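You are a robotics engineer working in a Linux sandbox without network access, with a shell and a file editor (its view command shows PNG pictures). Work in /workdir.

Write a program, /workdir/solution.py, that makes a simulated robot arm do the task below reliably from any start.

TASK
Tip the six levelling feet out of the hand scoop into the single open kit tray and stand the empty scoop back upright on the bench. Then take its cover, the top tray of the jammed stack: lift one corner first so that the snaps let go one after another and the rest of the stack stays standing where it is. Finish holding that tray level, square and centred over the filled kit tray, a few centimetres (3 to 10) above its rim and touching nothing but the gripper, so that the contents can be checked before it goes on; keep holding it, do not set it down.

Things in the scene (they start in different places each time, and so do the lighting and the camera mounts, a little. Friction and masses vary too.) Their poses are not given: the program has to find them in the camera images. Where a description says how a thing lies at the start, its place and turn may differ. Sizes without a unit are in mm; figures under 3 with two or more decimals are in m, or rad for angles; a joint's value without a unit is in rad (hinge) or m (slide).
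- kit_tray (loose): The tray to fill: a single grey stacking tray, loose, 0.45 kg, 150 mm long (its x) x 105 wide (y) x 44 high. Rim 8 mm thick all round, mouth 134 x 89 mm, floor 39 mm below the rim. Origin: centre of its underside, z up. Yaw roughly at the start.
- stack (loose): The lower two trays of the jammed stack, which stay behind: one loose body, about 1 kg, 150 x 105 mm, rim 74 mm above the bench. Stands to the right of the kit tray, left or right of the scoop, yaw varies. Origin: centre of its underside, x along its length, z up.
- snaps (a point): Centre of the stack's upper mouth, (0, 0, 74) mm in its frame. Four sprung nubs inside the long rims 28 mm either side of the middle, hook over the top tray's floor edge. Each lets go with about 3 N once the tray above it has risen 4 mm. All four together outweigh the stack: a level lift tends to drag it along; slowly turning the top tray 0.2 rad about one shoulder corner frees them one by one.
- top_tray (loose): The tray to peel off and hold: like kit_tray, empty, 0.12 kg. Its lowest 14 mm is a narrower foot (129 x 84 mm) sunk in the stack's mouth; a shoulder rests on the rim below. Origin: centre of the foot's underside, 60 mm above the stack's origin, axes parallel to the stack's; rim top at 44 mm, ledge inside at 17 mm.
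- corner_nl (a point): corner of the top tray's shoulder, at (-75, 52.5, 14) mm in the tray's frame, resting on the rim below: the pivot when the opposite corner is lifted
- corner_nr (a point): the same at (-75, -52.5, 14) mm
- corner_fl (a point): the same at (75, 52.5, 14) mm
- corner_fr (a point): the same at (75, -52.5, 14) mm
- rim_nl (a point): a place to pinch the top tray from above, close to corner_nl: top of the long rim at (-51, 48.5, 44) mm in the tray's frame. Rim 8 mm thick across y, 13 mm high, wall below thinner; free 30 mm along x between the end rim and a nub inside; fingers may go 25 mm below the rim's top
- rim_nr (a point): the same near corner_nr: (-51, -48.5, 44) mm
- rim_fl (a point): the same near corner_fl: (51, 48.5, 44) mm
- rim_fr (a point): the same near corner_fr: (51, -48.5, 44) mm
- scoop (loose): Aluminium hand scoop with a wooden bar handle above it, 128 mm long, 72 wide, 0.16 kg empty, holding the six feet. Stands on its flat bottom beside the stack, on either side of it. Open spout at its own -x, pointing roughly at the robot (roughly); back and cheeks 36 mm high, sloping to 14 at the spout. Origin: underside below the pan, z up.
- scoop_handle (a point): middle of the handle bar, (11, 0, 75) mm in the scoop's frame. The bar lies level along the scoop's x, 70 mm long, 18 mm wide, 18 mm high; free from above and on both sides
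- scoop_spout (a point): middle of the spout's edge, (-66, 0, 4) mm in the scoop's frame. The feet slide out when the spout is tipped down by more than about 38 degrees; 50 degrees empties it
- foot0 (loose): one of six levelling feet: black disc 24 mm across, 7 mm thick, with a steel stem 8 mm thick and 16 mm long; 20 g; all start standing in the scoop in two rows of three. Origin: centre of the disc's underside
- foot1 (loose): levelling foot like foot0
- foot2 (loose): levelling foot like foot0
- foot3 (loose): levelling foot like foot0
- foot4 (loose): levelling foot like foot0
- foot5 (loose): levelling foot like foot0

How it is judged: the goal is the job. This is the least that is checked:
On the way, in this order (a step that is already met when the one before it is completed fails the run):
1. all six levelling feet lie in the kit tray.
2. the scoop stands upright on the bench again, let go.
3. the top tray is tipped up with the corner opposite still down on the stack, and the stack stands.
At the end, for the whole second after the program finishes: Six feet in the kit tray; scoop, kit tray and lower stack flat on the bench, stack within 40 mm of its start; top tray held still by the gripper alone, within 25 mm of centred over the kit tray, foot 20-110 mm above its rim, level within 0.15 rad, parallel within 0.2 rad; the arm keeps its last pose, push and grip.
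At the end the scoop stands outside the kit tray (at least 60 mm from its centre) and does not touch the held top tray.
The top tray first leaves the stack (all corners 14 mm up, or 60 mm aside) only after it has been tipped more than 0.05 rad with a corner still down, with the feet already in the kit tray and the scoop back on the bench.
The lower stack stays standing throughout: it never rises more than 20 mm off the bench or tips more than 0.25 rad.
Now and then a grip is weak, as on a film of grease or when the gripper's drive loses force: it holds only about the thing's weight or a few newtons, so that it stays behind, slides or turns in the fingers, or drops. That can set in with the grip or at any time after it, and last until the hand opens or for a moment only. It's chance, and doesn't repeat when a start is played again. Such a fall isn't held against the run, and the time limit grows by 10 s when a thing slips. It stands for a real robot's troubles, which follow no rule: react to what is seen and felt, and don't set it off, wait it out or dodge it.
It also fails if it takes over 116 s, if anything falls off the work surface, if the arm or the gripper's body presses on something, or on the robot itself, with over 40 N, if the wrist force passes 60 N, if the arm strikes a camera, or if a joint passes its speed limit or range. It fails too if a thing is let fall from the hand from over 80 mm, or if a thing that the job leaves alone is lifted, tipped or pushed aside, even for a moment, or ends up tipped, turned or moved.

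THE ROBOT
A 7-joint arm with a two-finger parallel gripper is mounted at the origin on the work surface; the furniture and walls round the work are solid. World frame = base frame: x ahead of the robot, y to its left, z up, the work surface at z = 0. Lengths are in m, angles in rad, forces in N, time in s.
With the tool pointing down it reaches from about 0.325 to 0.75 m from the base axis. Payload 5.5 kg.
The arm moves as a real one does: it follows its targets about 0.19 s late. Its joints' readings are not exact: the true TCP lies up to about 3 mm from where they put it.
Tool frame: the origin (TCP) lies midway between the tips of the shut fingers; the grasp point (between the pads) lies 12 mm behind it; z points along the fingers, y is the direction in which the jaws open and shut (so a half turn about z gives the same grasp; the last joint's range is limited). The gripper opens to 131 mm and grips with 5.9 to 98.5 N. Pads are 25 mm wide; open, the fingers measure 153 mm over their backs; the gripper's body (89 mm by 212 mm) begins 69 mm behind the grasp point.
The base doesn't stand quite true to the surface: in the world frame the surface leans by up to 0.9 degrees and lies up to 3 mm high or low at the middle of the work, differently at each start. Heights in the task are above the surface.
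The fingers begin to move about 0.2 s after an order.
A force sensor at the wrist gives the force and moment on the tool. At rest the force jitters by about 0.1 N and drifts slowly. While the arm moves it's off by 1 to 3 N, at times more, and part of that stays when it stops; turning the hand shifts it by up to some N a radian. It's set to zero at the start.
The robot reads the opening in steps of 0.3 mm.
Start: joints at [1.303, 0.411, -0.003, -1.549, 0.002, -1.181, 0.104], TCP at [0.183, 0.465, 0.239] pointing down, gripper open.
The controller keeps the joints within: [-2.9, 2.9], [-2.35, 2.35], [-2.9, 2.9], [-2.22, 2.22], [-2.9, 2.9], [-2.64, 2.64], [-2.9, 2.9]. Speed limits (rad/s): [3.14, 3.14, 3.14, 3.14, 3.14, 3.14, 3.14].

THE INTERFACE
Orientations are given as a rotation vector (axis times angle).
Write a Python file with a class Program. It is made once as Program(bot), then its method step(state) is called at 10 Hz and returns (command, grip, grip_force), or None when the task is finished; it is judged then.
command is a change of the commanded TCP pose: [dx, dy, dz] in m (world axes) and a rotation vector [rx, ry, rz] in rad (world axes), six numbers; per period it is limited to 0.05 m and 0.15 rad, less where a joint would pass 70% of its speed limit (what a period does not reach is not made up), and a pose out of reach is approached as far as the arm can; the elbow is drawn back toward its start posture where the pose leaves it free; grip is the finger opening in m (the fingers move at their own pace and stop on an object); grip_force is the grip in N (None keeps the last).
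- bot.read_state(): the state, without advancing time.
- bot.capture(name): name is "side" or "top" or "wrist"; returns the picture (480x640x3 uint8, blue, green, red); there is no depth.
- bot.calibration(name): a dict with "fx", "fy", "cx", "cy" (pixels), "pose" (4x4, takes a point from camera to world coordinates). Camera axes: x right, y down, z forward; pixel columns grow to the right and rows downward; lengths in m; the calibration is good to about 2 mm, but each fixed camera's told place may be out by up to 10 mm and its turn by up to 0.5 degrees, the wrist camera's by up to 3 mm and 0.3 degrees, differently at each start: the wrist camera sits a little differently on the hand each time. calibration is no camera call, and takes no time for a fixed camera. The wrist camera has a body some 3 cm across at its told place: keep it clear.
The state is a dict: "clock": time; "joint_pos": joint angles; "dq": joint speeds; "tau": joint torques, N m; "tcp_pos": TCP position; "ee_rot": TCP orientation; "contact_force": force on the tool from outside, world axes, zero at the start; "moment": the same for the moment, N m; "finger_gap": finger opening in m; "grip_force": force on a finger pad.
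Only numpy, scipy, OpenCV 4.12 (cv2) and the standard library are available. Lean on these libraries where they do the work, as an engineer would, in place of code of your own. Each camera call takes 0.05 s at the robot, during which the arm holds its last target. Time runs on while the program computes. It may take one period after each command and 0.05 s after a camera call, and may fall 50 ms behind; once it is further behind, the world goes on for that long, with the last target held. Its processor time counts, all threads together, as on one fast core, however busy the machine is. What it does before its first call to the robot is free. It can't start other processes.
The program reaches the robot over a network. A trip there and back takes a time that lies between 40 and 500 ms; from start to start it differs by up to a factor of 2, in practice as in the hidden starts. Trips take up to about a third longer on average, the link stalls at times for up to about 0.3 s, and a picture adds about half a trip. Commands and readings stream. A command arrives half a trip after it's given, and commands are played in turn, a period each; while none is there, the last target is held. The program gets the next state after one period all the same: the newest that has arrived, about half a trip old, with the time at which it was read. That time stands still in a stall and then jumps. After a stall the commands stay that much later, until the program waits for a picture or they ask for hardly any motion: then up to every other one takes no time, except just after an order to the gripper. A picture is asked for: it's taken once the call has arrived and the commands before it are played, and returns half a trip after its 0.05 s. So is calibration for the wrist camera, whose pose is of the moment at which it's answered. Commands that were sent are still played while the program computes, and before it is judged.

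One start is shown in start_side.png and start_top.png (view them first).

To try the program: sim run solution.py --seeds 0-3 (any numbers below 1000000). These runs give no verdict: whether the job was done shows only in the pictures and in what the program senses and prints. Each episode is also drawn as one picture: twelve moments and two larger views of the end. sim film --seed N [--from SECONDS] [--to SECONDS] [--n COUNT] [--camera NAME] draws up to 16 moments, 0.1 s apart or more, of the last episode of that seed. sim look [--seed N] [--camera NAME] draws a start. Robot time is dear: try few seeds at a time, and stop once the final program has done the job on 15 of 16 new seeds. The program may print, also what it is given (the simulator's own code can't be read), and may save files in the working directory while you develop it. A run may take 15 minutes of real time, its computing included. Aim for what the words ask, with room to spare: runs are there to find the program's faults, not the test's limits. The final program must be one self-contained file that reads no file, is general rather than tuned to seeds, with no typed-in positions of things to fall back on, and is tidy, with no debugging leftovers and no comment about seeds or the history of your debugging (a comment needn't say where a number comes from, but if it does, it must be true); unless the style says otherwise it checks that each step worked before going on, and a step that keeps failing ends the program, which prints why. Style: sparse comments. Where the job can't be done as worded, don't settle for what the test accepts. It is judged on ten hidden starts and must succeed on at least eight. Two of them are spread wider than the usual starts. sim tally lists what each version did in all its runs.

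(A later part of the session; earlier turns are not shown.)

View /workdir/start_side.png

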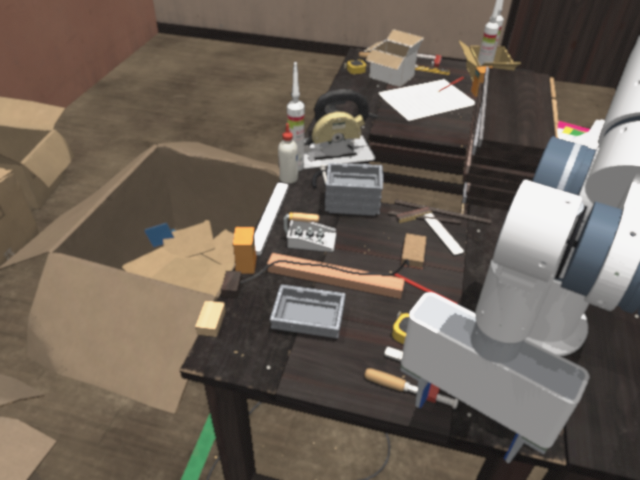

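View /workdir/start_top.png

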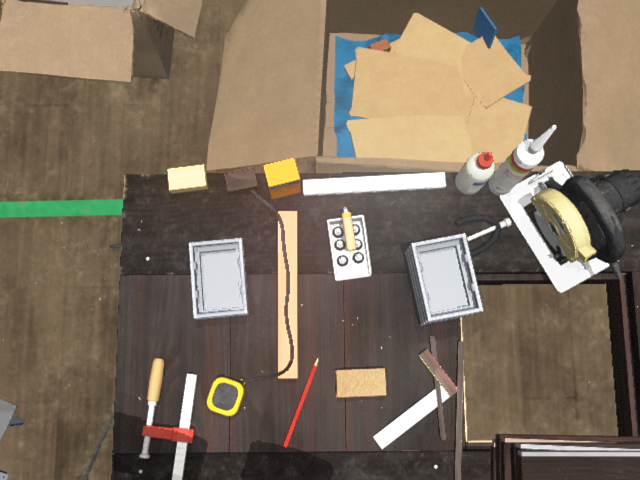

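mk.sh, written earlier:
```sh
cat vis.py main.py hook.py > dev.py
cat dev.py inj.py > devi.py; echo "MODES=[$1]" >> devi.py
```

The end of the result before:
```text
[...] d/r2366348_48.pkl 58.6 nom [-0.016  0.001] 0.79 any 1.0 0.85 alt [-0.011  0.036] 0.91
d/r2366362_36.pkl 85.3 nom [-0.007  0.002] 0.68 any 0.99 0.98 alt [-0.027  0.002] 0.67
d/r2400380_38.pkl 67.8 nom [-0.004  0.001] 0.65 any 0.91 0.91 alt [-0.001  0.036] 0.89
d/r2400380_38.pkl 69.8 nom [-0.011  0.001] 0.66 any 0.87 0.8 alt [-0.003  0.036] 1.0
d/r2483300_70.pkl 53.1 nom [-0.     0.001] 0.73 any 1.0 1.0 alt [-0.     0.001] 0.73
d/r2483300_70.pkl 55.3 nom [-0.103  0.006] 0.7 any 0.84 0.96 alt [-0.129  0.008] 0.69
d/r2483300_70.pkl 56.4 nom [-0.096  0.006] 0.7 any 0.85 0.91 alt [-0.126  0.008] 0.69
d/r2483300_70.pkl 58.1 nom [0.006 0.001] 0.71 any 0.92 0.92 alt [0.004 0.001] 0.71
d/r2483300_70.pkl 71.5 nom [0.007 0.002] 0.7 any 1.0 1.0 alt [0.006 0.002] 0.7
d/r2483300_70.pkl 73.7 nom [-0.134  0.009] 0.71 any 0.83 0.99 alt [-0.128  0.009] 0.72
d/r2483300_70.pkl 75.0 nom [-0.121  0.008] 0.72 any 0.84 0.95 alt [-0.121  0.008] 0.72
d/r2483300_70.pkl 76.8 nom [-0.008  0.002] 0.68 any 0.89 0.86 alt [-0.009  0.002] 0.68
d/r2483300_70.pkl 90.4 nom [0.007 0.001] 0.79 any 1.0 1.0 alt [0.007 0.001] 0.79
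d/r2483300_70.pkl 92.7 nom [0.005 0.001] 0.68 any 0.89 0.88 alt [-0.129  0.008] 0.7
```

```bash
cd /workdir && cat main.py
```

```bash
cd /workdir && cat vis.py; cat t11.py; cat mk.sh
```

```text


def down(p, yaw):
    return pose(p, (0, 0, yaw)) @ pose(rotvec=(np.pi, 0, 0))


def raised(T, dz):
    return pose((0, 0, dz)) @ T


def at_height(T, z):
    return raised(T, z - T[2, 3])


def levelled(T):
    return pose(T[:3, 3], (0, 0, yaw_of(T)))


def turned_about(point, rotvec):
    return pose(point, rotvec) @ pose(-np.asarray(point))


def tilt_of(T):
    return np.arccos(np.clip(T[2, 2], -1, 1))


def apart(A, B):
    return np.hypot(*(A[:2, 3] - B[:2, 3]))


def wrap(angle, period=2 * np.pi):
    return (angle + period / 2) % period - period / 2


def azimuth(T):
    return np.arctan2(T[1, 3], T[0, 3])


def bearing(T):
    """Yaw, counted from the direction away from the robot."""
    return wrap(yaw_of(T) - azimuth(T))


def facing_out(T):
    """Of a tray's two equal poses, the one whose x points away from the robot."""
    return T if abs(bearing(T)) < np.pi / 2 else T @ HALF_TURN


def ease(u):
    return 0.5 - 0.5 * np.cos(np.pi * np.clip(u, 0, 1))


def ramp(seconds):
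    n = round(seconds * 10)
    return ease(np.arange(1, n + 1) / n)


HALF_TURN = pose(rotvec=(0, 0, np.pi))
OPEN = 0.131
LIGHT, MEDIUM, FIRM = 6.0, 30.0, 60.0  # grip forces
WEAK = 25.0  # a grip that reads less than this has lost its force
RIM = 0.044
TOP_TRAY_Z = 0.060
CLEAR_OF_STACK = 0.055
SPOUT = np.array([-0.066, 0, 0.004])
POUR_ANGLE = np.radians(56)
PEEL_ANGLE = 0.21
ATTEMPTS = 5


class Grip:
    """Where a thing is pinched (in its own frame), and how far the fingertips reach past that point."""

    def __init__(self, model, pinch, reach, width, opening, flip=False):
        self.model, self.pinch, self.width, self.opening = model, np.array(pinch), width, opening
        self.hand = down(self.pinch - (0, 0, reach), np.pi * flip)
        self.held = inv(self.hand)

    def shifted(self, turn, slide):
        """The thing's pose in the tool frame after turning and sliding between the pads."""
        return pose((0, 0, slide)) @ turned_about(apply(self.held, self.pinch), (0, turn, 0)) @ self.held

    def slip(self, held):
        """Turn about the jaws' axis and slide at the pinch, for a measured pose in the tool frame."""
        return rotvec_of(held @ self.hand)[1], np.linalg.norm(apply(held, self.pinch) - apply(self.held, self.pinch))


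class Failed(Exception):
    """The job cannot go on."""


class Slipped(Exception):
    """The thing is still between the fingers, but not firmly held."""


class Dropped(Exception):
    """The thing has left the fingers."""


class Program:
    def __init__(self, bot):
        self.bot = bot
        self.state = bot.read_state()
        self.target = self.hand()
        self.opening, self.force = OPEN, MEDIUM
        self.grip = self.last_held = None
        self.trust_grip = False
        self.job = self.run()

    def step(self, state):
        self.state = state
        try:
            return next(self.job), self.opening, self.force
        except StopIteration:
            return None
        except Failed as reason:
            self.say(f"giving up: {reason}")
            return None

    def say(self, text):
        print(f"{self.state['clock']:6.1f} s  {text}")

    # Motion

    def hand(self):
        return pose(self.state["tcp_pos"], self.state["ee_rot"])

    def send(self, T):
        command = np.r_[T[:3, 3] - self.target[:3, 3], rotvec_of(T @ inv(self.target))]
        self.target = T
        yield command
        self.feel_grip()

    def feel_grip(self):
        if self.grip and self.state["grip_force"] > 1:
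            self.last_held = self.hand() @ self.grip.held
        if self.grip and self.state["finger_gap"] < self.grip.width / 2:
            self.grip = None
            raise Dropped("it left the fingers")
        if self.grip and self.trust_grip and self.state["grip_force"] < WEAK:
            self.trust_grip = False
            raise Slipped(f"the grip fell to {self.state['grip_force']:.0f} N")

    def wait(self, seconds):
        for _ in range(round(seconds * 10)):
            yield from self.send(self.target)

    def move(self, *goals, speed=0.3, turn_speed=0.9):
        """Through the poses in turn, each leg starting shortly before the last one ends."""
        start = last = self.target
        legs, t = [], 0.0
        for goal in goals:
            shift, turn = goal[:3, 3] - last[:3, 3], rotvec_of(goal @ inv(last))
            if abs(bearing(goal) - bearing(last) - turn[2]) > np.pi + 1:
                # The short way round would run the last joint into its stop.
                turn *= 1 - 2 * np.pi / np.linalg.norm(turn)
            length, angle = np.linalg.norm(shift), np.linalg.norm(turn)
            last = goal
            duration = max(1.57 * length / speed, 1.57 * angle / turn_speed, 2.4 * np.sqrt(length), 0.1)
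            legs.append((t, duration, shift, turn))
            t += duration - min(0.22 * duration, 0.3)
        for now in np.arange(0.1, max(t0 + d for t0, d, _, _ in legs) + 0.1, 0.1):
            T = start
            for t0, duration, shift, turn in legs:
                u = ease((now - t0) / duration)
                # Long carries bow toward the robot, away from the tall things behind the work.
                bow = -0.3 * u * (1 - u) * np.hypot(*shift[:2]) if self.grip and abs(shift[1]) > 0.15 else 0
                T = nudge(T, np.r_[u * shift + (bow, 0, 0), u * turn])
            yield from self.send(T)

    def travel(self, goal, height, **pace):
        """Up to at least `height`, across, and down."""
        first = at_height(self.target, max(height, self.target[2, 3]))
        yield from self.move(first, at_height(goal, max(height, goal[2, 3])), goal, **pace)

    def settle(self):
        yield from self.wait(0.3)
        # This call is answered only once every command sent has been played.
        self.bot.calibration("wrist")
        self.state = self.bot.read_state()
        for _ in range(15):
            if np.abs(self.state["dq"]).max() < 0.025:
                break
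            yield from self.wait(0.1)

    def set_jaws(self, opening):
        self.grip, self.opening = None, opening
        yield from self.settle()
        gaps = []
        while len(gaps) < 3 or (np.ptp(gaps[-3:]) > 0.0005 and len(gaps) < 25):
            clock = self.state["clock"]
            yield from self.wait(0.1)
            if self.state["clock"] > clock:
                gaps.append(self.state["finger_gap"])

    def hover(self, T, yaw, height):
        """Bring the wrist camera to look down on a thing from `height` above its origin."""
        yield from self.look_from(down(T[:3, 3] + (0, 0, height), yaw) @ pose((-0.03, 0, 0)))

    def look_from(self, goal):
        yield from self.move(at_height(self.target, max(self.target[2, 3], self.stack[2, 3] + RIM + 0.05)))
        self.opening, self.force = OPEN, MEDIUM
        yield from self.travel(goal, 0, speed=0.4, turn_speed=1.2)
        yield from self.settle()
        # At rest in free air, any gap between hand and target is drift in the target's bookkeeping.
        self.target = self.hand()

    # Seeing

    def wrist_view(self, frame="world"):
        image = self.bot.capture("wrist")
        self.state = self.bot.read_state()
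        view = View(image, self.wrist, self.eye, np.zeros(image.shape[:2], np.uint8))
        half = self.state["finger_gap"] / 2
        view.hidden[int(view.project(np.array([-0.011, 0, 0]))[1]):] = 1
        for side in (-1, 1):
            finger = [(x, side * (half + y), z) for x in (-0.014, 0.014)
                      for y, z in ((-0.001, 0.001), (0.010, 0.001), (-0.001, -0.07), (0.018, -0.07))]
            view.hidden[silhouette(np.array(finger), np.eye(4), view)] = 1
        if frame == "world":
            view.place(self.hand() @ self.eye)
        return view

    def calibrate_eye(self):
        """Correct the wrist camera's told place so that the pads appear where they are."""
        self.wrist = self.bot.calibration("wrist")
        self.state = self.bot.read_state()
        self.eye = told = inv(self.hand()) @ self.wrist["pose"]
        view = self.wrist_view("tool")
        seen = pad_corners(view.image)
        half = self.state["finger_gap"] / 2
        tips = np.array([(0.0117, -half, 0), (0.0117, half, 0)])

        def cost(d):
            view.place(nudge(told, d))
            return np.r_[(view.project(tips) - seen).ravel() / 0.7, d / ([0.002] * 3 + [0.003] * 3)]

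        d = None if seen is None else least_squares(cost, np.zeros(6), x_scale=0.002).x
        if d is not None and np.linalg.norm(d[:3]) < 0.006:
            self.eye = nudge(told, d)
        else:
            self.say("the pads are not where expected: keeping the wrist camera's told place")
        view.place(self.hand() @ self.eye)
        return view

    def survey(self):
        calib = self.bot.calibration("top")
        view = View(self.bot.capture("top"), calib, calib["pose"])
        kits = search_standing(TRAY, view, (0.155, 0.11), 0)
        stacks = search_standing(STACK, view, (0.155, 0.11), TOP_TRAY_Z)
        pairs = [(a + b, kit, stack) for kit, a in kits for stack, b in stacks if kit[1, 3] > stack[1, 3] + 0.1]
        if not pairs:
            raise Failed("the top camera does not show the kit tray and the stack")
        _, kit, stack = max(pairs, key=lambda pair: pair[0])
        scoops = search_standing(SCOOP, view, (0.12, 0.075), 0, (0, np.pi), [(TRAY, kit), (STACK, stack)])
        if not scoops:
            raise Failed("the top camera does not show the scoop")
        self.kit, self.stack = at_height(kit, 0), at_height(facing_out(stack), TOP_TRAY_Z)
        self.scoop = at_height(max(scoops, key=lambda found: found[1])[0], 0)

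    def measure(self, model, guess, view):
        """Pose of a thing expected to stand level near `guess`, or None if it does not."""
        start = slide(model, guess, view, 0.03, (-0.06, 0, 0.06))
        T, support = max((fit(model, start @ pose((x, 0, 0)), [view], STANDING) for x in (0, -0.012, 0.012)),
                         key=lambda f: f[1])
        free, _ = fit(model, T, [view], ANY_POSE, (4, 3))
        if support > 0.6 and tilt_of(free) < 0.12 and abs(T[2, 3] - guess[2, 3]) < 0.02:
            return levelled(T)
        return None

    def find_fallen(self, name, model, probes, place, others):
        """Look for a thing from two sides and confirm it from close by; returns its pose and that picture."""
        for _ in range(2):
            views = []
            for side in (-0.05, 0.05):
                yield from self.hover(pose((place[0], place[1] + side, 0)), 0, 0.29)
                views.append(self.wrist_view())
            kit = self.measure(TRAY, self.kit, views[-1])
            if kit is not None and apart(kit, self.kit) > 0.004:
                self.kit = at_height(kit, self.kit[2, 3])
            known = [(TRAY, self.kit)] + others
            T = search_any_pose(model, probes, views, place, known)
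            yield from self.hover(T, wrap(yaw_of(T), np.pi), 0.19)
            close = self.wrist_view()
            close.mark_known(known)
            T, _ = fit(model, T, views + [close], ANY_POSE, (10, 6, 3, 3))
            if fit(model, T, [close], EXACT, (3,))[1] > 0.5 and T[2, 3] > self.kit[2, 3] - 0.015 and tilt_of(T) < 0.85:
                self.say(f"found the {name} at {np.round(T[:3, 3], 3)}, slanting by {tilt_of(T):.2f} rad")
                return T, close
            place = (place + T[:3, 3]) / 2
        raise Failed(f"the {name} is not to be seen lying so that it can be picked up")

    def measure_kit(self, view):
        kit = self.measure(TRAY, self.kit, view)
        if kit is None:
            raise Failed("the wrist camera does not find the kit tray standing level")
        self.kit = kit

    def held_pose(self):
        """The thing's pose in the tool frame, where it can only slide or turn between the pads, and its support."""
        grip, view = self.grip, self.wrist_view("tool")
        self.feel_grip()
        held, support = fit(grip.model, grip.held, [view], IN_JAWS, (8, 4, 3))
        if support > 0.55 and abs(grip.slip(held)[0]) < 0.08:
            return held, support
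        other = max((fit(grip.model, grip.shifted(turn, drop), [view], IN_JAWS, (12, 6, 3))
                     for turn in np.arange(-1.4, 1.1, 0.2) for drop in (0.002, 0.014)),
                    key=lambda f: f[1] - 0.1 * abs(grip.slip(f[0])[0]))
        return other if other[1] > support + 0.1 else (held, support)

    def check_held(self, max_turn, max_slide):
        yield from self.settle()
        held, support = self.held_pose()
        turn, slid = self.grip.slip(held)
        if support < 0.25:
            raise Slipped("it is not seen where the fingers should hold it")
        if abs(turn) > max_turn or slid > max_slide:
            raise Slipped(f"it turned {turn:.2f} rad and slid {slid * 1000:.0f} mm in the fingers")
        return held

    # Handling

    def grasp(self, T, grip, force):
        goal, self.last_held = T @ grip.hand, T
        self.opening, self.force = grip.opening, force
        above = goal @ pose((0, 0, -0.05))
        yield from self.move(at_height(above, max(above[2, 3], self.target[2, 3] - 0.02)), above, speed=0.2)
        yield from self.wait(0.3)
        yield from self.move(goal, speed=0.07)
        yield from self.wait(0.2)
        yield from self.set_jaws(0)
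        if abs(self.state["finger_gap"] - grip.width) > 0.0045:
            raise Dropped(f"the fingers closed to {self.state['finger_gap'] * 1000:.0f} mm")
        self.grip, self.trust_grip = grip, True
        self.feel_grip()

    def let_go(self, opening):
        yield from self.set_jaws(opening)
        yield from self.move(self.target @ pose((0, 0, -0.045)))

    def lay_down(self, place):
        """Lower the held thing onto `place`; if it hangs askew, its low edge lands first and levels it."""
        yield from self.settle()
        grip, held = self.grip, self.held_pose()[0]
        body, turn = grip.model[0][0], grip.slip(held)[0]
        upright = down((0, 0, 0), yaw_of(place @ grip.hand))
        edge = body[np.argmin(apply(upright @ grip.shifted(turn, 0), body)[:, 2])]

        def hand_for(u):
            T = upright @ turned_about(apply(held, grip.pinch), (0, -turn * u, 0)) @ held
            shift = apply(place, edge) - apply(T, edge)
            shift[2] = place[2, 3] + 0.002 - apply(T, body)[:, 2].min()
            return pose(shift) @ upright

        yield from self.move(raised(hand_for(0), 0.006), speed=0.08)
        self.force = LIGHT
        yield from self.move(hand_for(0), speed=0.02)
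        if abs(turn) > 0.1:
            for u in ramp(0.5 + 1.5 * abs(turn)):
                yield from self.send(hand_for(u))
        yield from self.wait(0.2)
        yield from self.let_go(grip.opening)

    # The feet

    def pouring(self, angle):
        """Scoop pose with the spout over the kit tray, tipped down by `angle`."""
        # From the open left side and across the arm, where the elbow leaves room to tilt.
        across = np.radians(np.arange(65, 91, 5))
        wrist_reach = abs(np.hypot(*self.kit[:2, 3]) - 0.3 * np.exp(1j * across))
        skews = abs(wrap(azimuth(self.kit) + across - yaw_of(self.kit), np.pi))
        best = np.argmin(skews + 50 * abs(wrist_reach - np.clip(wrist_reach, 0.42, 0.69)))
        heading, skew = azimuth(self.kit) + across[best], skews[best]
        back = min(0.032, min(0.038 - 0.034 * np.cos(skew), 0.022) / max(np.sin(skew), 0.01))
        lift = RIM + 0.022 - 0.014 * ease(angle / 0.45)
        spout = pose(self.kit[:3, 3] + (0, 0, lift), (0, 0, heading)) @ pose((back, 0, 0))
        return spout @ pose(rotvec=(0, -angle, 0)) @ pose(-SPOUT)

    def carry_scoop(self, goal, margin=0.0):
        ends = sorted((goal[1, 3], self.target[1, 3]))
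        over_stack = ends[0] - 0.06 < self.stack[1, 3] < ends[1] + 0.06
        underside = self.stack[2, 3] + RIM + 0.025 if over_stack else self.kit[2, 3] + 0.075
        yield from self.travel(goal, underside + self.grip.hand[2, 3] + margin)

    def pour(self, held):
        yield from self.carry_scoop(self.pouring(0) @ inv(held))
        held = yield from self.check_held(0.1, 0.008)
        angle, trouble = 0.0, None
        try:
            for angle in POUR_ANGLE * ramp(5.0):
                yield from self.send(self.pouring(angle) @ inv(held))
            yield from self.wait(0.4)
            yield from self.check_held(0.1, 0.008)
        except Slipped as reason:
            trouble = reason
        # Feet may still be sliding, so the spout stays over the tray until the scoop is level.
        self.trust_grip = False
        rise = 0.03 if trouble else 0.0
        for u in ramp(0.7 + angle):
            yield from self.send(raised(self.pouring(angle * (1 - u)), rise * u) @ inv(held))
        if trouble:
            raise trouble

    def use_scoop(self, home, loaded):
        """Pick the scoop up, tip it out if it is loaded, and stand it at `home`."""
        flip = abs(bearing(self.scoop)) > 2.2
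        grip = Grip(SCOOP, (0.006, 0, 0.075), 0.022, 0.018, 0.045, flip)
        home = home @ HALF_TURN if flip else home
        margin = 0.0
        yield from self.grasp(self.scoop, grip, MEDIUM)
        try:
            yield from self.move(raised(self.target, 0.004))
            self.force = FIRM
            yield from self.move(raised(self.target, 0.016 + 0.07 * np.sin(tilt_of(self.scoop))))
            held = yield from self.check_held(0.1, 0.008)
            if tilt_of(self.scoop) > 0.1:
                yield from self.move(down(self.target[:3, 3], yaw_of(self.target)))
            if loaded:
                yield from self.pour(held)
        except Slipped as reason:
            self.say(f"scoop: {reason}; standing it down to take it again")
            margin = 0.025
        self.trust_grip = False
        if apart(self.target, home) > 0.03:
            yield from self.carry_scoop(raised(home, 0.03 + margin) @ grip.hand, margin)
        yield from self.lay_down(home)
        return home

    def find_scoop(self, guess, fell_at):
        """Update the scoop's pose; tells whether it stands at `guess` and whether feet lie in it."""
        scoop = None
        if fell_at is None:
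            yield from self.hover(guess, wrap(yaw_of(guess), np.pi), 0.17)
            view = self.wrist_view()
            scoop = self.measure(SCOOP, guess, view)
        standing = scoop is not None
        if not standing:
            place = guess[:3, 3] if fell_at is None else fell_at
            scoop, view = yield from self.find_fallen("scoop", SCOOP, SCOOP_PROBES, place, [(STACK, self.stack)])
        self.scoop = scoop
        return standing, count_feet(view, SCOOP, scoop, SCOOP_FLOOR) > 0

    def tip_out_scoop(self):
        yield from self.find_scoop(self.scoop, None)
        home, loaded = levelled(self.scoop), True
        for _ in range(ATTEMPTS):
            guess, fell_at = home, None
            try:
                guess = yield from self.use_scoop(home, loaded)
            except (Slipped, Dropped) as reason:
                self.say(f"scoop: {reason}")
                fell_at = self.last_held[:3, 3] if apart(self.last_held, home) > 0.03 else None
                yield from self.let_go(0.045)
            standing, loaded = yield from self.find_scoop(guess, fell_at)
            if standing and not loaded:
                return
        raise Failed("the scoop could not be emptied and stood back")

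    def check_kit(self, lookout, before):
        """Feet can hide one another, so the count is backed by a look for any that missed the tray."""
        yield from self.look_from(lookout)
        view = self.wrist_view()
        self.measure_kit(view)
        feet = count_feet(view, TRAY, self.kit, TRAY_FLOOR)
        strays = count_strays(view, before, [(TRAY[0][0], self.kit), (SCOOP_BOX, self.scoop)])
        if feet < 3 or (strays and feet < 6):
            raise Failed(f"only {feet} feet show in the kit tray, and {strays} beside it")
        self.say(f"scoop empty and upright; {feet} feet told apart in the kit tray, {strays} seen beside it")

    # The cover

    def peel(self, tray, grip, unloaded):
        """Turn the tray about the shoulder corner opposite the grip until the snaps have let go."""
        start = self.target
        side = np.sign(grip.pinch[1])
        pivot = apply(tray, (0.075, -0.0525 * side, 0.014))
        axis = tray[:3, :3] @ np.array([side, 1, 0]) / np.sqrt(2)
        for angle in max(PEEL_ANGLE - tilt_of(tray) / 2, 0.15) * ramp(3.8):
            yield from self.send(turned_about(pivot, axis * angle) @ start)
        yield from self.check_held(0.12, 0.007)
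        pull = unloaded - self.state["contact_force"][2]
        if pull > 4.5:
            raise Slipped(f"the snaps still pull with {pull:.0f} N")

    def hold_over_kit(self, tray):
        """Lift the cover from where it lay, level it, and correct for how it sits in the fingers."""
        clear = at_height(levelled(tray), max(tray[2, 3] + 0.045, self.stack[2, 3] + CLEAR_OF_STACK))
        yield from self.move(raised(self.target, 0.03), clear @ self.grip.hand, speed=0.07)
        held = yield from self.check_held(0.3, 0.012)
        goals = [raised(T, RIM + 0.06) for T in (self.kit, self.kit @ HALF_TURN) if abs(bearing(T)) < 2]
        goal = min(goals, key=lambda T: abs(bearing(T) - bearing(self.target))
                   + 5 * (np.hypot(*(T @ inv(held))[:2, 3]) > 0.69))
        for _ in range(ATTEMPTS):
            yield from self.travel(goal @ inv(held), self.target[2, 3])
            held = yield from self.check_held(0.3, 0.012)
            tray = self.hand() @ held
            if apart(tray, goal) < 0.008 and abs(tray[2, 3] - goal[2, 3]) < 0.008 and tilt_of(tray) < 0.06:
                self.say(f"holding the cover {(tray[2, 3] - self.kit[2, 3] - RIM) * 1000:.0f} mm over the kit tray, "
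                         f"{apart(tray, goal) * 1000:.0f} mm off centre, {tilt_of(tray):.2f} rad off level")
                return
        raise Slipped("it keeps moving in the fingers")

    def free_cover(self, tray):
        side = -1 if tray[2, 1] < -0.08 else 1
        grip = Grip(TRAY, (-0.0505, 0.0485 * side, RIM - 0.0065), 0.0135, 0.008, 0.032)
        unloaded = self.state["contact_force"][2]
        yield from self.grasp(tray, grip, FIRM)
        if apart(tray, self.stack) < 0.04:
            yield from self.peel(tray, grip, unloaded)

    def return_cover(self):
        self.trust_grip = False
        yield from self.settle()
        hang = apply(self.held_pose()[0], TRAY[0][0])[:, 2].max()
        rest = raised(self.stack, 0.014)
        height = rest[2, 3] + hang + 0.03
        yield from self.travel(at_height(rest @ self.grip.hand, height), height)
        yield from self.lay_down(rest)

    def find_cover(self, place):
        """After a slip the cover mostly sits in the stack again, or perches on its nubs."""
        if np.hypot(*(place - self.stack[:3, 3])[:2]) < 0.06:
            yield from self.hover(self.stack, yaw_of(self.stack), RIM + 0.13)
            view = self.wrist_view()
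            start = slide(TRAY, self.stack, view, 0.03, (-0.06, 0, 0.06))
            tray, support = max((fit(TRAY, raised(start, dz), [view], ANY_POSE, (14, 8, 4, 3, 3)) for dz in (0, 0.012)),
                                key=lambda f: f[1])
            if support > 0.7 and -0.005 < tray[2, 3] - self.stack[2, 3] < 0.025:
                return tray if tilt_of(tray) > 0.04 else levelled(tray)
        others = [(STACK, raised(self.stack, -0.03)), (SCOOP, self.scoop)]
        tray, view = yield from self.find_fallen("cover", TRAY, TRAY_PROBES, place, others)
        if wall_contrast(view, tray) < 0.45:
            raise Failed("the cover has landed upside down")
        return facing_out(tray)

    def fetch_cover(self):
        yield from self.hover(self.stack, yaw_of(self.stack), RIM + 0.12)
        self.stack = tray = self.measure(TRAY, self.stack, self.wrist_view())
        if tray is None:
            raise Failed("the wrist camera does not find the stack standing level")
        for _ in range(ATTEMPTS):
            try:
                yield from self.free_cover(tray)
                try:
                    yield from self.hold_over_kit(tray)
                    return
                except Slipped as reason:
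                    self.say(f"cover: {reason}; laying it on the stack to take it again")
                yield from self.return_cover()
                place = self.stack[:3, 3]
            except (Slipped, Dropped) as reason:
                self.say(f"cover: {reason}")
                place = self.last_held[:3, 3]
                yield from self.let_go(0.032)
            tray = yield from self.find_cover(place)
        raise Failed("the cover could not be taken and held")

    def run(self):
        self.survey()
        rough = self.kit
        yield from self.hover(rough, azimuth(rough), RIM + 0.15)
        lookout, before = self.target, self.calibrate_eye()
        self.measure_kit(before)
        # The top camera errs alike for all three things.
        offset = pose(self.kit[:3, 3] - rough[:3, 3])
        self.scoop, self.stack = offset @ self.scoop, offset @ self.stack
        yield from self.tip_out_scoop()
        yield from self.check_kit(lookout, before)
        yield from self.fetch_cover()
```

```text
"""Tip the feet from the scoop into the kit tray, peel the top tray off the stack, and hold it over the kit."""
import cv2
import numpy as np
from scipy.optimize import differential_evolution, least_squares
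from scipy.spatial.transform import Rotation as Rot

cv2.setNumThreads(1)
inv = np.linalg.inv


def pose(p=(0, 0, 0), rotvec=(0, 0, 0)):
    T = np.eye(4)
    T[:3, :3] = cv2.Rodrigues(np.array(rotvec, float))[0]
    T[:3, 3] = p
    return T


def apply(T, pts):
    return np.asarray(pts) @ T[:3, :3].T + T[:3, 3]


def rotvec_of(T):
    return Rot.from_matrix(T[:3, :3]).as_rotvec()


def yaw_of(T):
    return np.arctan2(T[1, 0], T[0, 0])


def slab(x0, x1, half_y, *heights):
    return [(x, y, z) for x in (x0, x1) for y in (-half_y, half_y) for z in heights]


# A model is a list of convex parts: (corner points, +1 if greyer than what lies round it, else -1).
# STACK is the whole stack in the frame of its top tray.
TRAY = [(np.array(slab(-74.6, 74.6, 52.1, 32, 42.5) + slab(-64.5, 64.5, 42, 0)) / 1000, 1)]
STACK = [(np.array(slab(-74.6, 74.6, 52.1, -46, 42.5)) / 1000, 1)]
PAN = np.array(slab(-66, 50, 36, 0) + slab(-66, -65.5, 36.5, 14) + slab(12, 51, 36.5, 36)) / 1000
BAR = np.array(slab(-20, 50, 8.7, 70, 80) + slab(-22, 50, 5, 66.5, 83.5)) / 1000
SCOOP = [(PAN, 1), (BAR, -1)]
SCOOP_BOX = np.array(slab(-70, 75, 40, 0, 85)) / 1000
TRAY_FLOOR = np.array(slab(-64, 64, 42, 17)) / 1000
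SCOOP_FLOOR = np.array(slab(-61, 46, 31, 8)) / 1000

# How far a fit may stray from its first guess: three shifts and three turns.
FLAT = np.array([0.05, 0.05, 0.004, 0.001, 0.001, 0.5])
STANDING = np.array([0.03, 0.03, 0.02, 0.01, 0.01, 0.2])
ANY_POSE = np.array([0.03, 0.03, 0.03, 0.3, 0.3, 0.3])
EXACT = np.array([0.001, 0.001, 0.001, 0.01, 0.01, 0.01])
IN_JAWS = np.array([0.006, 0.001, 0.02, 0.01, 0.3, 0.01])


class View:
    def __init__(self, image, calib, camera_pose, hidden=None):
        self.image, self.hidden, self.known = image, hidden, None
        self.place(camera_pose)
        self.f = np.array([calib["fx"], calib["fy"]])
        self.c = np.array([calib["cx"], calib["cy"]])
        smooth = cv2.GaussianBlur(image.astype(np.float32), (0, 0), 0.8) + 8
        self.blue = np.ascontiguousarray(smooth[..., 0])
        self.red = smooth[..., 2]
        self.tint = np.log(self.blue / self.red)
        # High on grey plastic and aluminium, low on the bench and on wood, lit or in shadow.
        light = np.log(self.blue / 120)
        self.grey = np.minimum(light, 0.3 * light) + 2.5 * np.clip(self.tint, -0.3, 0.05)

    def place(self, camera_pose):
        self.pose, self.to_camera = camera_pose, inv(camera_pose)

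    def project(self, pts):
        q = apply(self.to_camera, pts)
        return q[..., :2] / np.maximum(q[..., 2:], 0.01) * self.f + self.c

    def on_plane(self, px, z):
        ray = self.pose[:3, :3] @ np.r_[(np.asarray(px) - self.c) / self.f, 1]
        return self.pose[:3, 3] + ray * (z - self.pose[2, 3]) / ray[2]

    def sample(self, channel, px):
        px = np.atleast_2d(px).astype(np.float32)
        px = px if px.ndim == 3 else px[None]
        return cv2.remap(channel, px, None, cv2.INTER_LINEAR, borderMode=cv2.BORDER_REPLICATE)

    def mark_known(self, things):
        """Note the grey that other things, at known poses, account for."""
        covered = np.any([silhouette(model[0][0], T, self, 2) for model, T in things], axis=0)
        self.known = (covered & (self.grey > -0.5)).astype(np.uint8)

    def sees(self, px):
        ok = np.all((px > 3) & (px < (636, 476)), axis=-1)
        if self.hidden is not None:
            ok &= self.sample(self.hidden, px).reshape(ok.shape) == 0
        return ok


def outline(model, T, view, spacing=5):
    """Visible silhouette: model points, their pixels, and the image direction away from grey."""
    pts, normals, signs, hulls = [], [], [], []
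    for corners, sign in model:
        px = view.project(apply(T, corners))
        order = cv2.convexHull(px.astype(np.float32), returnPoints=False).ravel()
        hulls.append(px[order].astype(np.float32))
        for a, b in zip(order, np.roll(order, -1)):
            d = px[b] - px[a]
            length = np.hypot(*d)
            n = int(min(length, 600) / spacing)
            if n < 2:
                continue
            u = (np.arange(n)[:, None] + 0.5) / n
            pts.append(corners[a] + u * (corners[b] - corners[a]))
            normals.append(np.tile(sign * np.array([d[1], -d[0]]) / length, (n, 1)))
            signs.append(np.full(n, sign))
    if not pts:
        return np.zeros((0, 3)), np.zeros((0, 2)), np.zeros((0, 2))
    pts, normals, signs = np.vstack(pts), np.vstack(normals), np.concatenate(signs)
    px = view.project(apply(T, pts))
    keep = view.sees(px)
    if view.known is not None:
        # Grey on grey shows no edge.
        keep &= (signs < 0) | (view.sample(view.known, px + 4 * normals)[0] == 0)
    if len(hulls) == 2:
        # The pan's edge is lost behind the bar, and the bar shows well only against the pan.
        for i in np.flatnonzero(keep):
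            other = hulls[1] if signs[i] > 0 else hulls[0]
            depth = cv2.pointPolygonTest(other, tuple(map(float, px[i])), True)
            keep[i] = depth < -4 if signs[i] > 0 else depth > 3
    return pts[keep], px[keep], normals[keep]


def find_edges(view, px, normals, reach):
    """Offset along each normal to the best step down in greyness, and whether there is one."""
    offsets = np.arange(-reach - 3, reach + 4)
    line = px[:, None] + offsets[:, None] * normals[:, None]
    grey, blue = view.sample(view.grey, line), view.sample(view.blue, line)
    step = (grey[:, :-4] - grey[:, 4:]) * view.sees(line)[:, 2:-2]
    nearness = 1 - 0.4 * (offsets[2:-2] / (reach + 1)) ** 2
    best = 1 + np.argmax((np.minimum(step, 1.2) * nearness + 0.2 * step)[:, 1:-1], axis=1)
    rows = np.arange(len(px))[:, None]
    window = best[:, None] + 2 + np.arange(-3, 3)
    drop = np.maximum(blue[rows, window] - blue[rows, window + 1], 0) ** 2 + 1e-3
    found = (drop * (offsets[window] + 0.5)).sum(1) / drop.sum(1)
    return found, step[rows[:, 0], best] > 0.3


def nudge(T, d):
    out = pose(rotvec=d[3:]) @ T
    out[:3, 3] = T[:3, 3] + d[:3]
    return out


def fit(model, start, views, sigma, reaches=(12, 6, 3, 3)):
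    """Refine a pose, held to `start` by the spreads `sigma`; also the share of outline confirmed."""
    d, T = np.zeros(6), start
    for reach in reaches:
        matches = []
        for view in views:
            pts, px, normals = outline(model, T, view)
            if len(pts) < 12:
                continue
            found, ok = find_edges(view, px, normals, reach)
            matches.append((view, pts[ok], normals[ok], (px + found[:, None] * normals)[ok], len(pts)))
        if not matches:
            return start, 0.0

        def misses(d):
            moved = nudge(start, d)
            return np.concatenate([((v.project(apply(moved, p)) - e) * n).sum(1) for v, p, n, e, _ in matches])

        scale = max(reach / 3, 0.8)

        def cost(d):
            r = misses(d) / scale
            return np.r_[np.sign(r) * np.sqrt(np.log1p(r * r)) * 0.5, d / sigma]

        d = least_squares(cost, d, x_scale=[0.002] * 3 + [0.02] * 3, max_nfev=8, ftol=1e-3).x
        T = nudge(start, d)
    return T, (np.abs(misses(d)) < 1.5).sum() / sum(m[-1] for m in matches)


def slide(model, T, view, radius, turns=(0,)):
    """Coarse search over shifts across the picture and turns about the vertical."""
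    gx = cv2.Sobel(view.grey, cv2.CV_32F, 1, 0, ksize=5, scale=1 / 64)
    gy = cv2.Sobel(view.grey, cv2.CV_32F, 0, 1, ksize=5, scale=1 / 64)
    depth = apply(view.to_camera, T[:3, 3])[2]
    r = int(radius * view.f[0] / depth)
    steps = np.arange(-r, r + 1, 1 if r < 20 else 2)
    shifts = np.stack(np.meshgrid(steps, steps), -1).reshape(-1, 2)
    best = (-1, T)
    for turn in turns:
        turned = nudge(T, [0, 0, 0, 0, 0, turn])
        _, px, normals = outline(model, turned, view, spacing=8)
        if len(px) < 8:
            continue
        at = px + shifts[:, None]
        edge = -(view.sample(gx, at) * normals[:, 0] + view.sample(gy, at) * normals[:, 1])
        score = (np.clip(edge, 0, 0.4) * view.sees(at)).mean(1)
        if score.max() > best[0]:
            middle = apply(turned, model[0][0].mean(0))
            moved = view.on_plane(view.project(middle) + shifts[score.argmax()], middle[2])
            best = (score.max(), nudge(turned, np.r_[moved - middle, 0, 0, 0]))
    return best[1]


def grey_patches(view, size, taken):
    """Places and yaws, within the arm's reach, of grey rectangles of about this size."""
    cell, level = 0.004, 0.04
    xs, ys = np.arange(0.2, 0.82, cell), np.arange(-0.55, 0.55, cell)
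    grid = np.stack([*np.meshgrid(xs, ys), np.full((len(ys), len(xs)), level)], -1)
    grey = np.clip((view.grey + 0.7) / 0.6, 0, 1)
    for model, T in taken:
        grey[silhouette(model[0][0], T, view, 2)] = 0
    grey = view.sample(grey, view.project(grid))
    u, v = np.meshgrid(*[np.arange(-30, 31) * cell] * 2)
    yaws = np.arange(-np.pi / 2, np.pi / 2, np.pi / 18)
    scores = []
    for yaw in yaws:
        outside = np.maximum(abs(u * np.cos(yaw) + v * np.sin(yaw)) - size[0] / 2,
                             abs(v * np.cos(yaw) - u * np.sin(yaw)) - size[1] / 2)
        body, ring = outside < 0, (outside > 0.002) & (outside < 0.018)
        scores.append(cv2.filter2D(grey, -1, (body / body.sum() - ring / ring.sum()).astype(np.float32)))
    scores = np.array(scores) * (abs(np.linalg.norm(grid[..., :2], axis=-1) - 0.54) < 0.22)
    for _ in range(12):
        turn, row, column = np.unravel_index(scores.argmax(), scores.shape)
        if scores[turn, row, column] < 0.2:
            return
        yield grid[row, column], yaws[turn]
        alike = np.cos(2 * (yaws - yaws[turn])) > 0
        scores[alike[:, None, None] & (np.linalg.norm(grid - grid[row, column], axis=-1) < 0.05)] = 0


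def search_standing(model, view, size, z, turns=(0,), taken=()):
    """Likely poses, each with its support, of a model standing at height z in the top camera's picture."""
    found = []
    for p, yaw in grey_patches(view, size, taken):
        for turn in turns:
            T = slide(model, pose((p[0], p[1], z), (0, 0, yaw + turn)), view, 0.03, (-0.1, 0, 0.1))
            found.append(fit(model, T, [view], FLAT, (4, 2)))
    return [(T, support) for T, support in found
            if support > 0.45 and view.sees(view.project(apply(T, model[0][0]))).all()]


def silhouette(corners, T, view, grow=0):
    mask = np.zeros(view.blue.shape, np.uint8)
    hull = cv2.convexHull(np.round(view.project(apply(T, corners))).astype(np.int32))
    cv2.fillConvexPoly(mask, hull, 1)
    if grow:
        cv2.polylines(mask, [hull], True, 1, 2 * grow)
    return mask > 0


def count_feet(view, model, T, floor):
    """How many 24 mm circles it takes to cover what is black on a vessel's floor."""
    inside = silhouette(floor, T, view) & (view.hidden == 0)
    for corners, _ in model[1:]:
        inside &= ~silhouette(corners, T, view, 3)
    if inside.sum() < 500:
        return 0
    around = silhouette(model[0][0], T, view, 25) & ~silhouette(model[0][0], T, view, 4)
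    bench, vessel = np.median(view.blue[around]), np.percentile(view.blue[inside], 35)
    black = (inside & (view.blue < min(bench + 0.25 * (vessel - bench), 1.3 * bench + 5))).astype(np.float32)
    black = cv2.morphologyEx(black, cv2.MORPH_OPEN, np.ones((2, 2)))
    x, y, w, h = cv2.boundingRect(inside.astype(np.uint8))
    black = black[y:y + h, x:x + w].copy()
    radius = round(0.0125 * view.f[0] / apply(view.to_camera, apply(T, floor.mean(0)))[2])
    disc = cv2.getStructuringElement(cv2.MORPH_ELLIPSE, (2 * radius + 1,) * 2).astype(np.float32)
    for count in range(6):
        _, share, _, centre = cv2.minMaxLoc(cv2.filter2D(black, -1, disc / disc.sum(), borderType=cv2.BORDER_CONSTANT))
        if share < 0.1:
            return count
        cv2.circle(black, centre, radius + 2, 0, -1)
    return 6


def pad_corners(image):
    """The corner of each pad's tip nearest the camera, in a wrist picture with the jaws wide open."""
    top, zoom = 250, 3
    strip = cv2.resize(image[top:350].astype(np.float32), None, fx=zoom, fy=zoom)
    blue = cv2.morphologyEx(strip[..., 0] - strip[..., 2], cv2.MORPH_CLOSE, np.ones((9, 9)))
    corners = []
    for inward, first in ((1, 80 * zoom), (-1, 440 * zoom)):
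        part = blue[:, first:first + 120 * zoom]
        level = 0.25 * np.percentile(part, 92)
        n, labels, stats, _ = cv2.connectedComponentsWithStats((part > max(level, 8)).astype(np.uint8))
        if n < 2:
            return None
        v, u = np.nonzero(labels == 1 + stats[1:, cv2.CC_STAT_AREA].argmax())
        rows = np.arange(v.min() + 4 * zoom, min(v.min() + 40 * zoom, v.max()))
        if len(rows) < 20 * zoom:
            return None
        edge = np.polyfit(rows, [inward * np.max(inward * u[v == row]) for row in rows], 1)
        corners.append((np.array([first + np.polyval(edge, v.min()), v.min()]) + 0.5) / zoom + (-0.5, top - 0.5))
    return np.array(corners)


def rectangle(x0, x1, half_y, z, n=6):
    """Points round a level rectangle."""
    xs, ys = np.linspace(x0, x1, n + 2), np.linspace(-half_y, half_y, n)[1:-1]
    return [(x, y, z) for x in xs for y in (-half_y, half_y)] + [(x, y, z) for x in (x0, x1) for y in ys]


def cheeks(grow):
    return [(x, y, np.interp(x, (-66, 12), (14, 36))) for x, y, _ in rectangle(-66 - grow, 51 + grow, 36 + grow, 0)]


# Probes for a thing seen from above: (points, what they should or should not look like, weight).
TRAY_PROBES = [(rectangle(-71, 71, 48, 42) + rectangle(-40, 40, 25, 5, 3), "grey", 1),
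               (rectangle(-82, 82, 59, 36), "grey", -1)]
SCOOP_PROBES = [(cheeks(-4), "grey", 1), (cheeks(7), "grey", -1),
                (rectangle(-18, 48, 4, 78, 3), "wood", 1.5), (rectangle(-29, 59, 14, 75, 4), "wood", -1.5)]


def search_any_pose(model, probes, views, place, known):
    """Pose of a thing lying anywhere near `place`, at any slant."""
    maps = []
    for view in views:
        looks = {"grey": np.clip((view.grey + 0.7) / 0.4, 0, 1),
                 "wood": np.clip((-view.tint - 0.12) / 0.2, 0, 1) * np.clip((view.red - 80) / 40, 0, 1)}
        view.mark_known(known)
        looks["grey"][view.known > 0] = 0.6
        for look in looks.values():
            look[view.hidden > 0] = look[[0, -1]] = look[:, [0, -1]] = 0.5
        maps.append({name: cv2.GaussianBlur(look, (0, 0), 2.5) for name, look in looks.items()})
    probes = [(np.array(pts) / 1000, name, weight / len(views)) for pts, name, weight in probes]

    def cost(x):
        p, turn = x[:3].T[:, None], Rot.from_euler("xyz", x[3:].T).as_matrix().transpose(0, 2, 1)
        return -sum(weight * view.sample(looks[name], view.project(p + pts @ turn)).mean(1)
                    for pts, name, weight in probes for view, looks in zip(views, maps))

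    def search(middle, span, size):
        return differential_evolution(cost, np.c_[middle - span, middle + span], popsize=size, maxiter=60,
                                      recombination=0.9, polish=False, vectorized=True, updating="deferred", seed=0)

    span = np.array([0.13, 0.16, 0.065, 0.8, 0.8, 0.5])
    rough = [search(np.r_[place[:2], 0.055, 0, 0, yaw], span, 30) for yaw in np.arange(8) * np.pi / 4]
    best = min(rough, key=lambda result: result.fun).x
    rough += [search(best + (0, 0, 0, 0, 0, turn) - np.r_[0, 0, 0, best[3:5], 0], span * (0.3, 0.3, 0.7, 1, 1, 0.6), 20)
              for turn in (0, np.pi)]
    found = []
    for result in sorted(rough, key=lambda result: result.fun)[:4]:
        start = pose(result.x[:3], Rot.from_euler("xyz", result.x[3:]).as_rotvec())
        T, support = fit(model, start, views, ANY_POSE, (8, 6, 4, 3, 3))
        in_view = max(view.sees(view.project(apply(T, model[0][0]))).mean() for view in views)
        found.append((support * in_view - 2 * result.fun, T))
    return max(found, key=lambda f: f[0])[1]


def count_strays(view, before, known):
    """Foot-sized spots of steel, off the known things, that a picture from the same place did not show."""
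    was_grey = cv2.dilate((before.grey > -0.6).astype(np.uint8), np.ones((11, 11)))
    steel = (view.grey > -0.35) & (was_grey == 0) & (view.hidden == 0)
    for corners, T in known:
        steel &= ~silhouette(corners, T, view, 6)
    steel = cv2.morphologyEx(steel.astype(np.uint8), cv2.MORPH_OPEN, np.ones((5, 5)))
    areas = cv2.connectedComponentsWithStats(steel)[2][1:, cv2.CC_STAT_AREA] * (view.pose[2, 3] / view.f[0]) ** 2
    return int(((areas > 70e-6) & (areas < 700e-6)).sum())


def wall_contrast(view, T):
    """Shading across the band inside a tray's rim: strong where its walls show, faint on its flat underside."""
    inset, along = np.meshgrid(np.arange(0.003, 0.024, 0.001), np.linspace(-0.6, 0.6, 25))
    level = np.full_like(inset, 0.044)
    contrasts = []
    for sign in (-1, 1):
        for x, y in ((sign * (0.075 - inset), 0.0525 * along), (0.075 * along, sign * (0.0525 - inset))):
            light = np.log(view.sample(view.blue, view.project(apply(T, np.stack([x, y, level], -1)))))
            contrasts.append(np.median(abs(np.diff(light, axis=1)).sum(1)))
    return np.mean(contrasts)
from core import *
from t4 import mk,load,glob
def any_edge(model,T,view):
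    _,px,n=outline(model,T,view)
    light=np.log(view.sample(view.blue,px[:,None]+np.arange(-3,4)[:,None]*n[:,None]))
    return (abs(light[:,2:]-light[:,:-2]).max(1)>0.1).mean()
for f in sorted(glob.glob('d/r2*.pkl')):
    for x in load(f)['v']:
        if x[0]=='held' and len(x[7])==1:
            v=mk(x);g=Grip(TRAY,(-.0505,.0485*np.sign(x[8][1,3]),RIM-.0065),.0135,.008,.032)
            T,s=fit(TRAY,g.held,[v],IN_JAWS,(8,4,3))
            if s<.8:
                o=sorted((fit(TRAY,g.shifted(t,d),[v],IN_JAWS,(12,6,3)) for t in np.arange(-1.4,.01,.2) for d in (.002,.014)),key=lambda f:-f[1]+.1*abs(g.slip(f[0])[0]))
                print(f,round(x[1],1),'nom',np.round(g.slip(T),3),round(s,2),'any',round(any_edge(TRAY,T,v),2),round(any_edge(TRAY,g.held,v),2),'alt',np.round(g.slip(o[0][0]),3),round(o[0][1],2))
cat vis.py main.py hook.py > dev.py
cat dev.py inj.py > devi.py; echo "MODES=[$1]" >> devi.py
```

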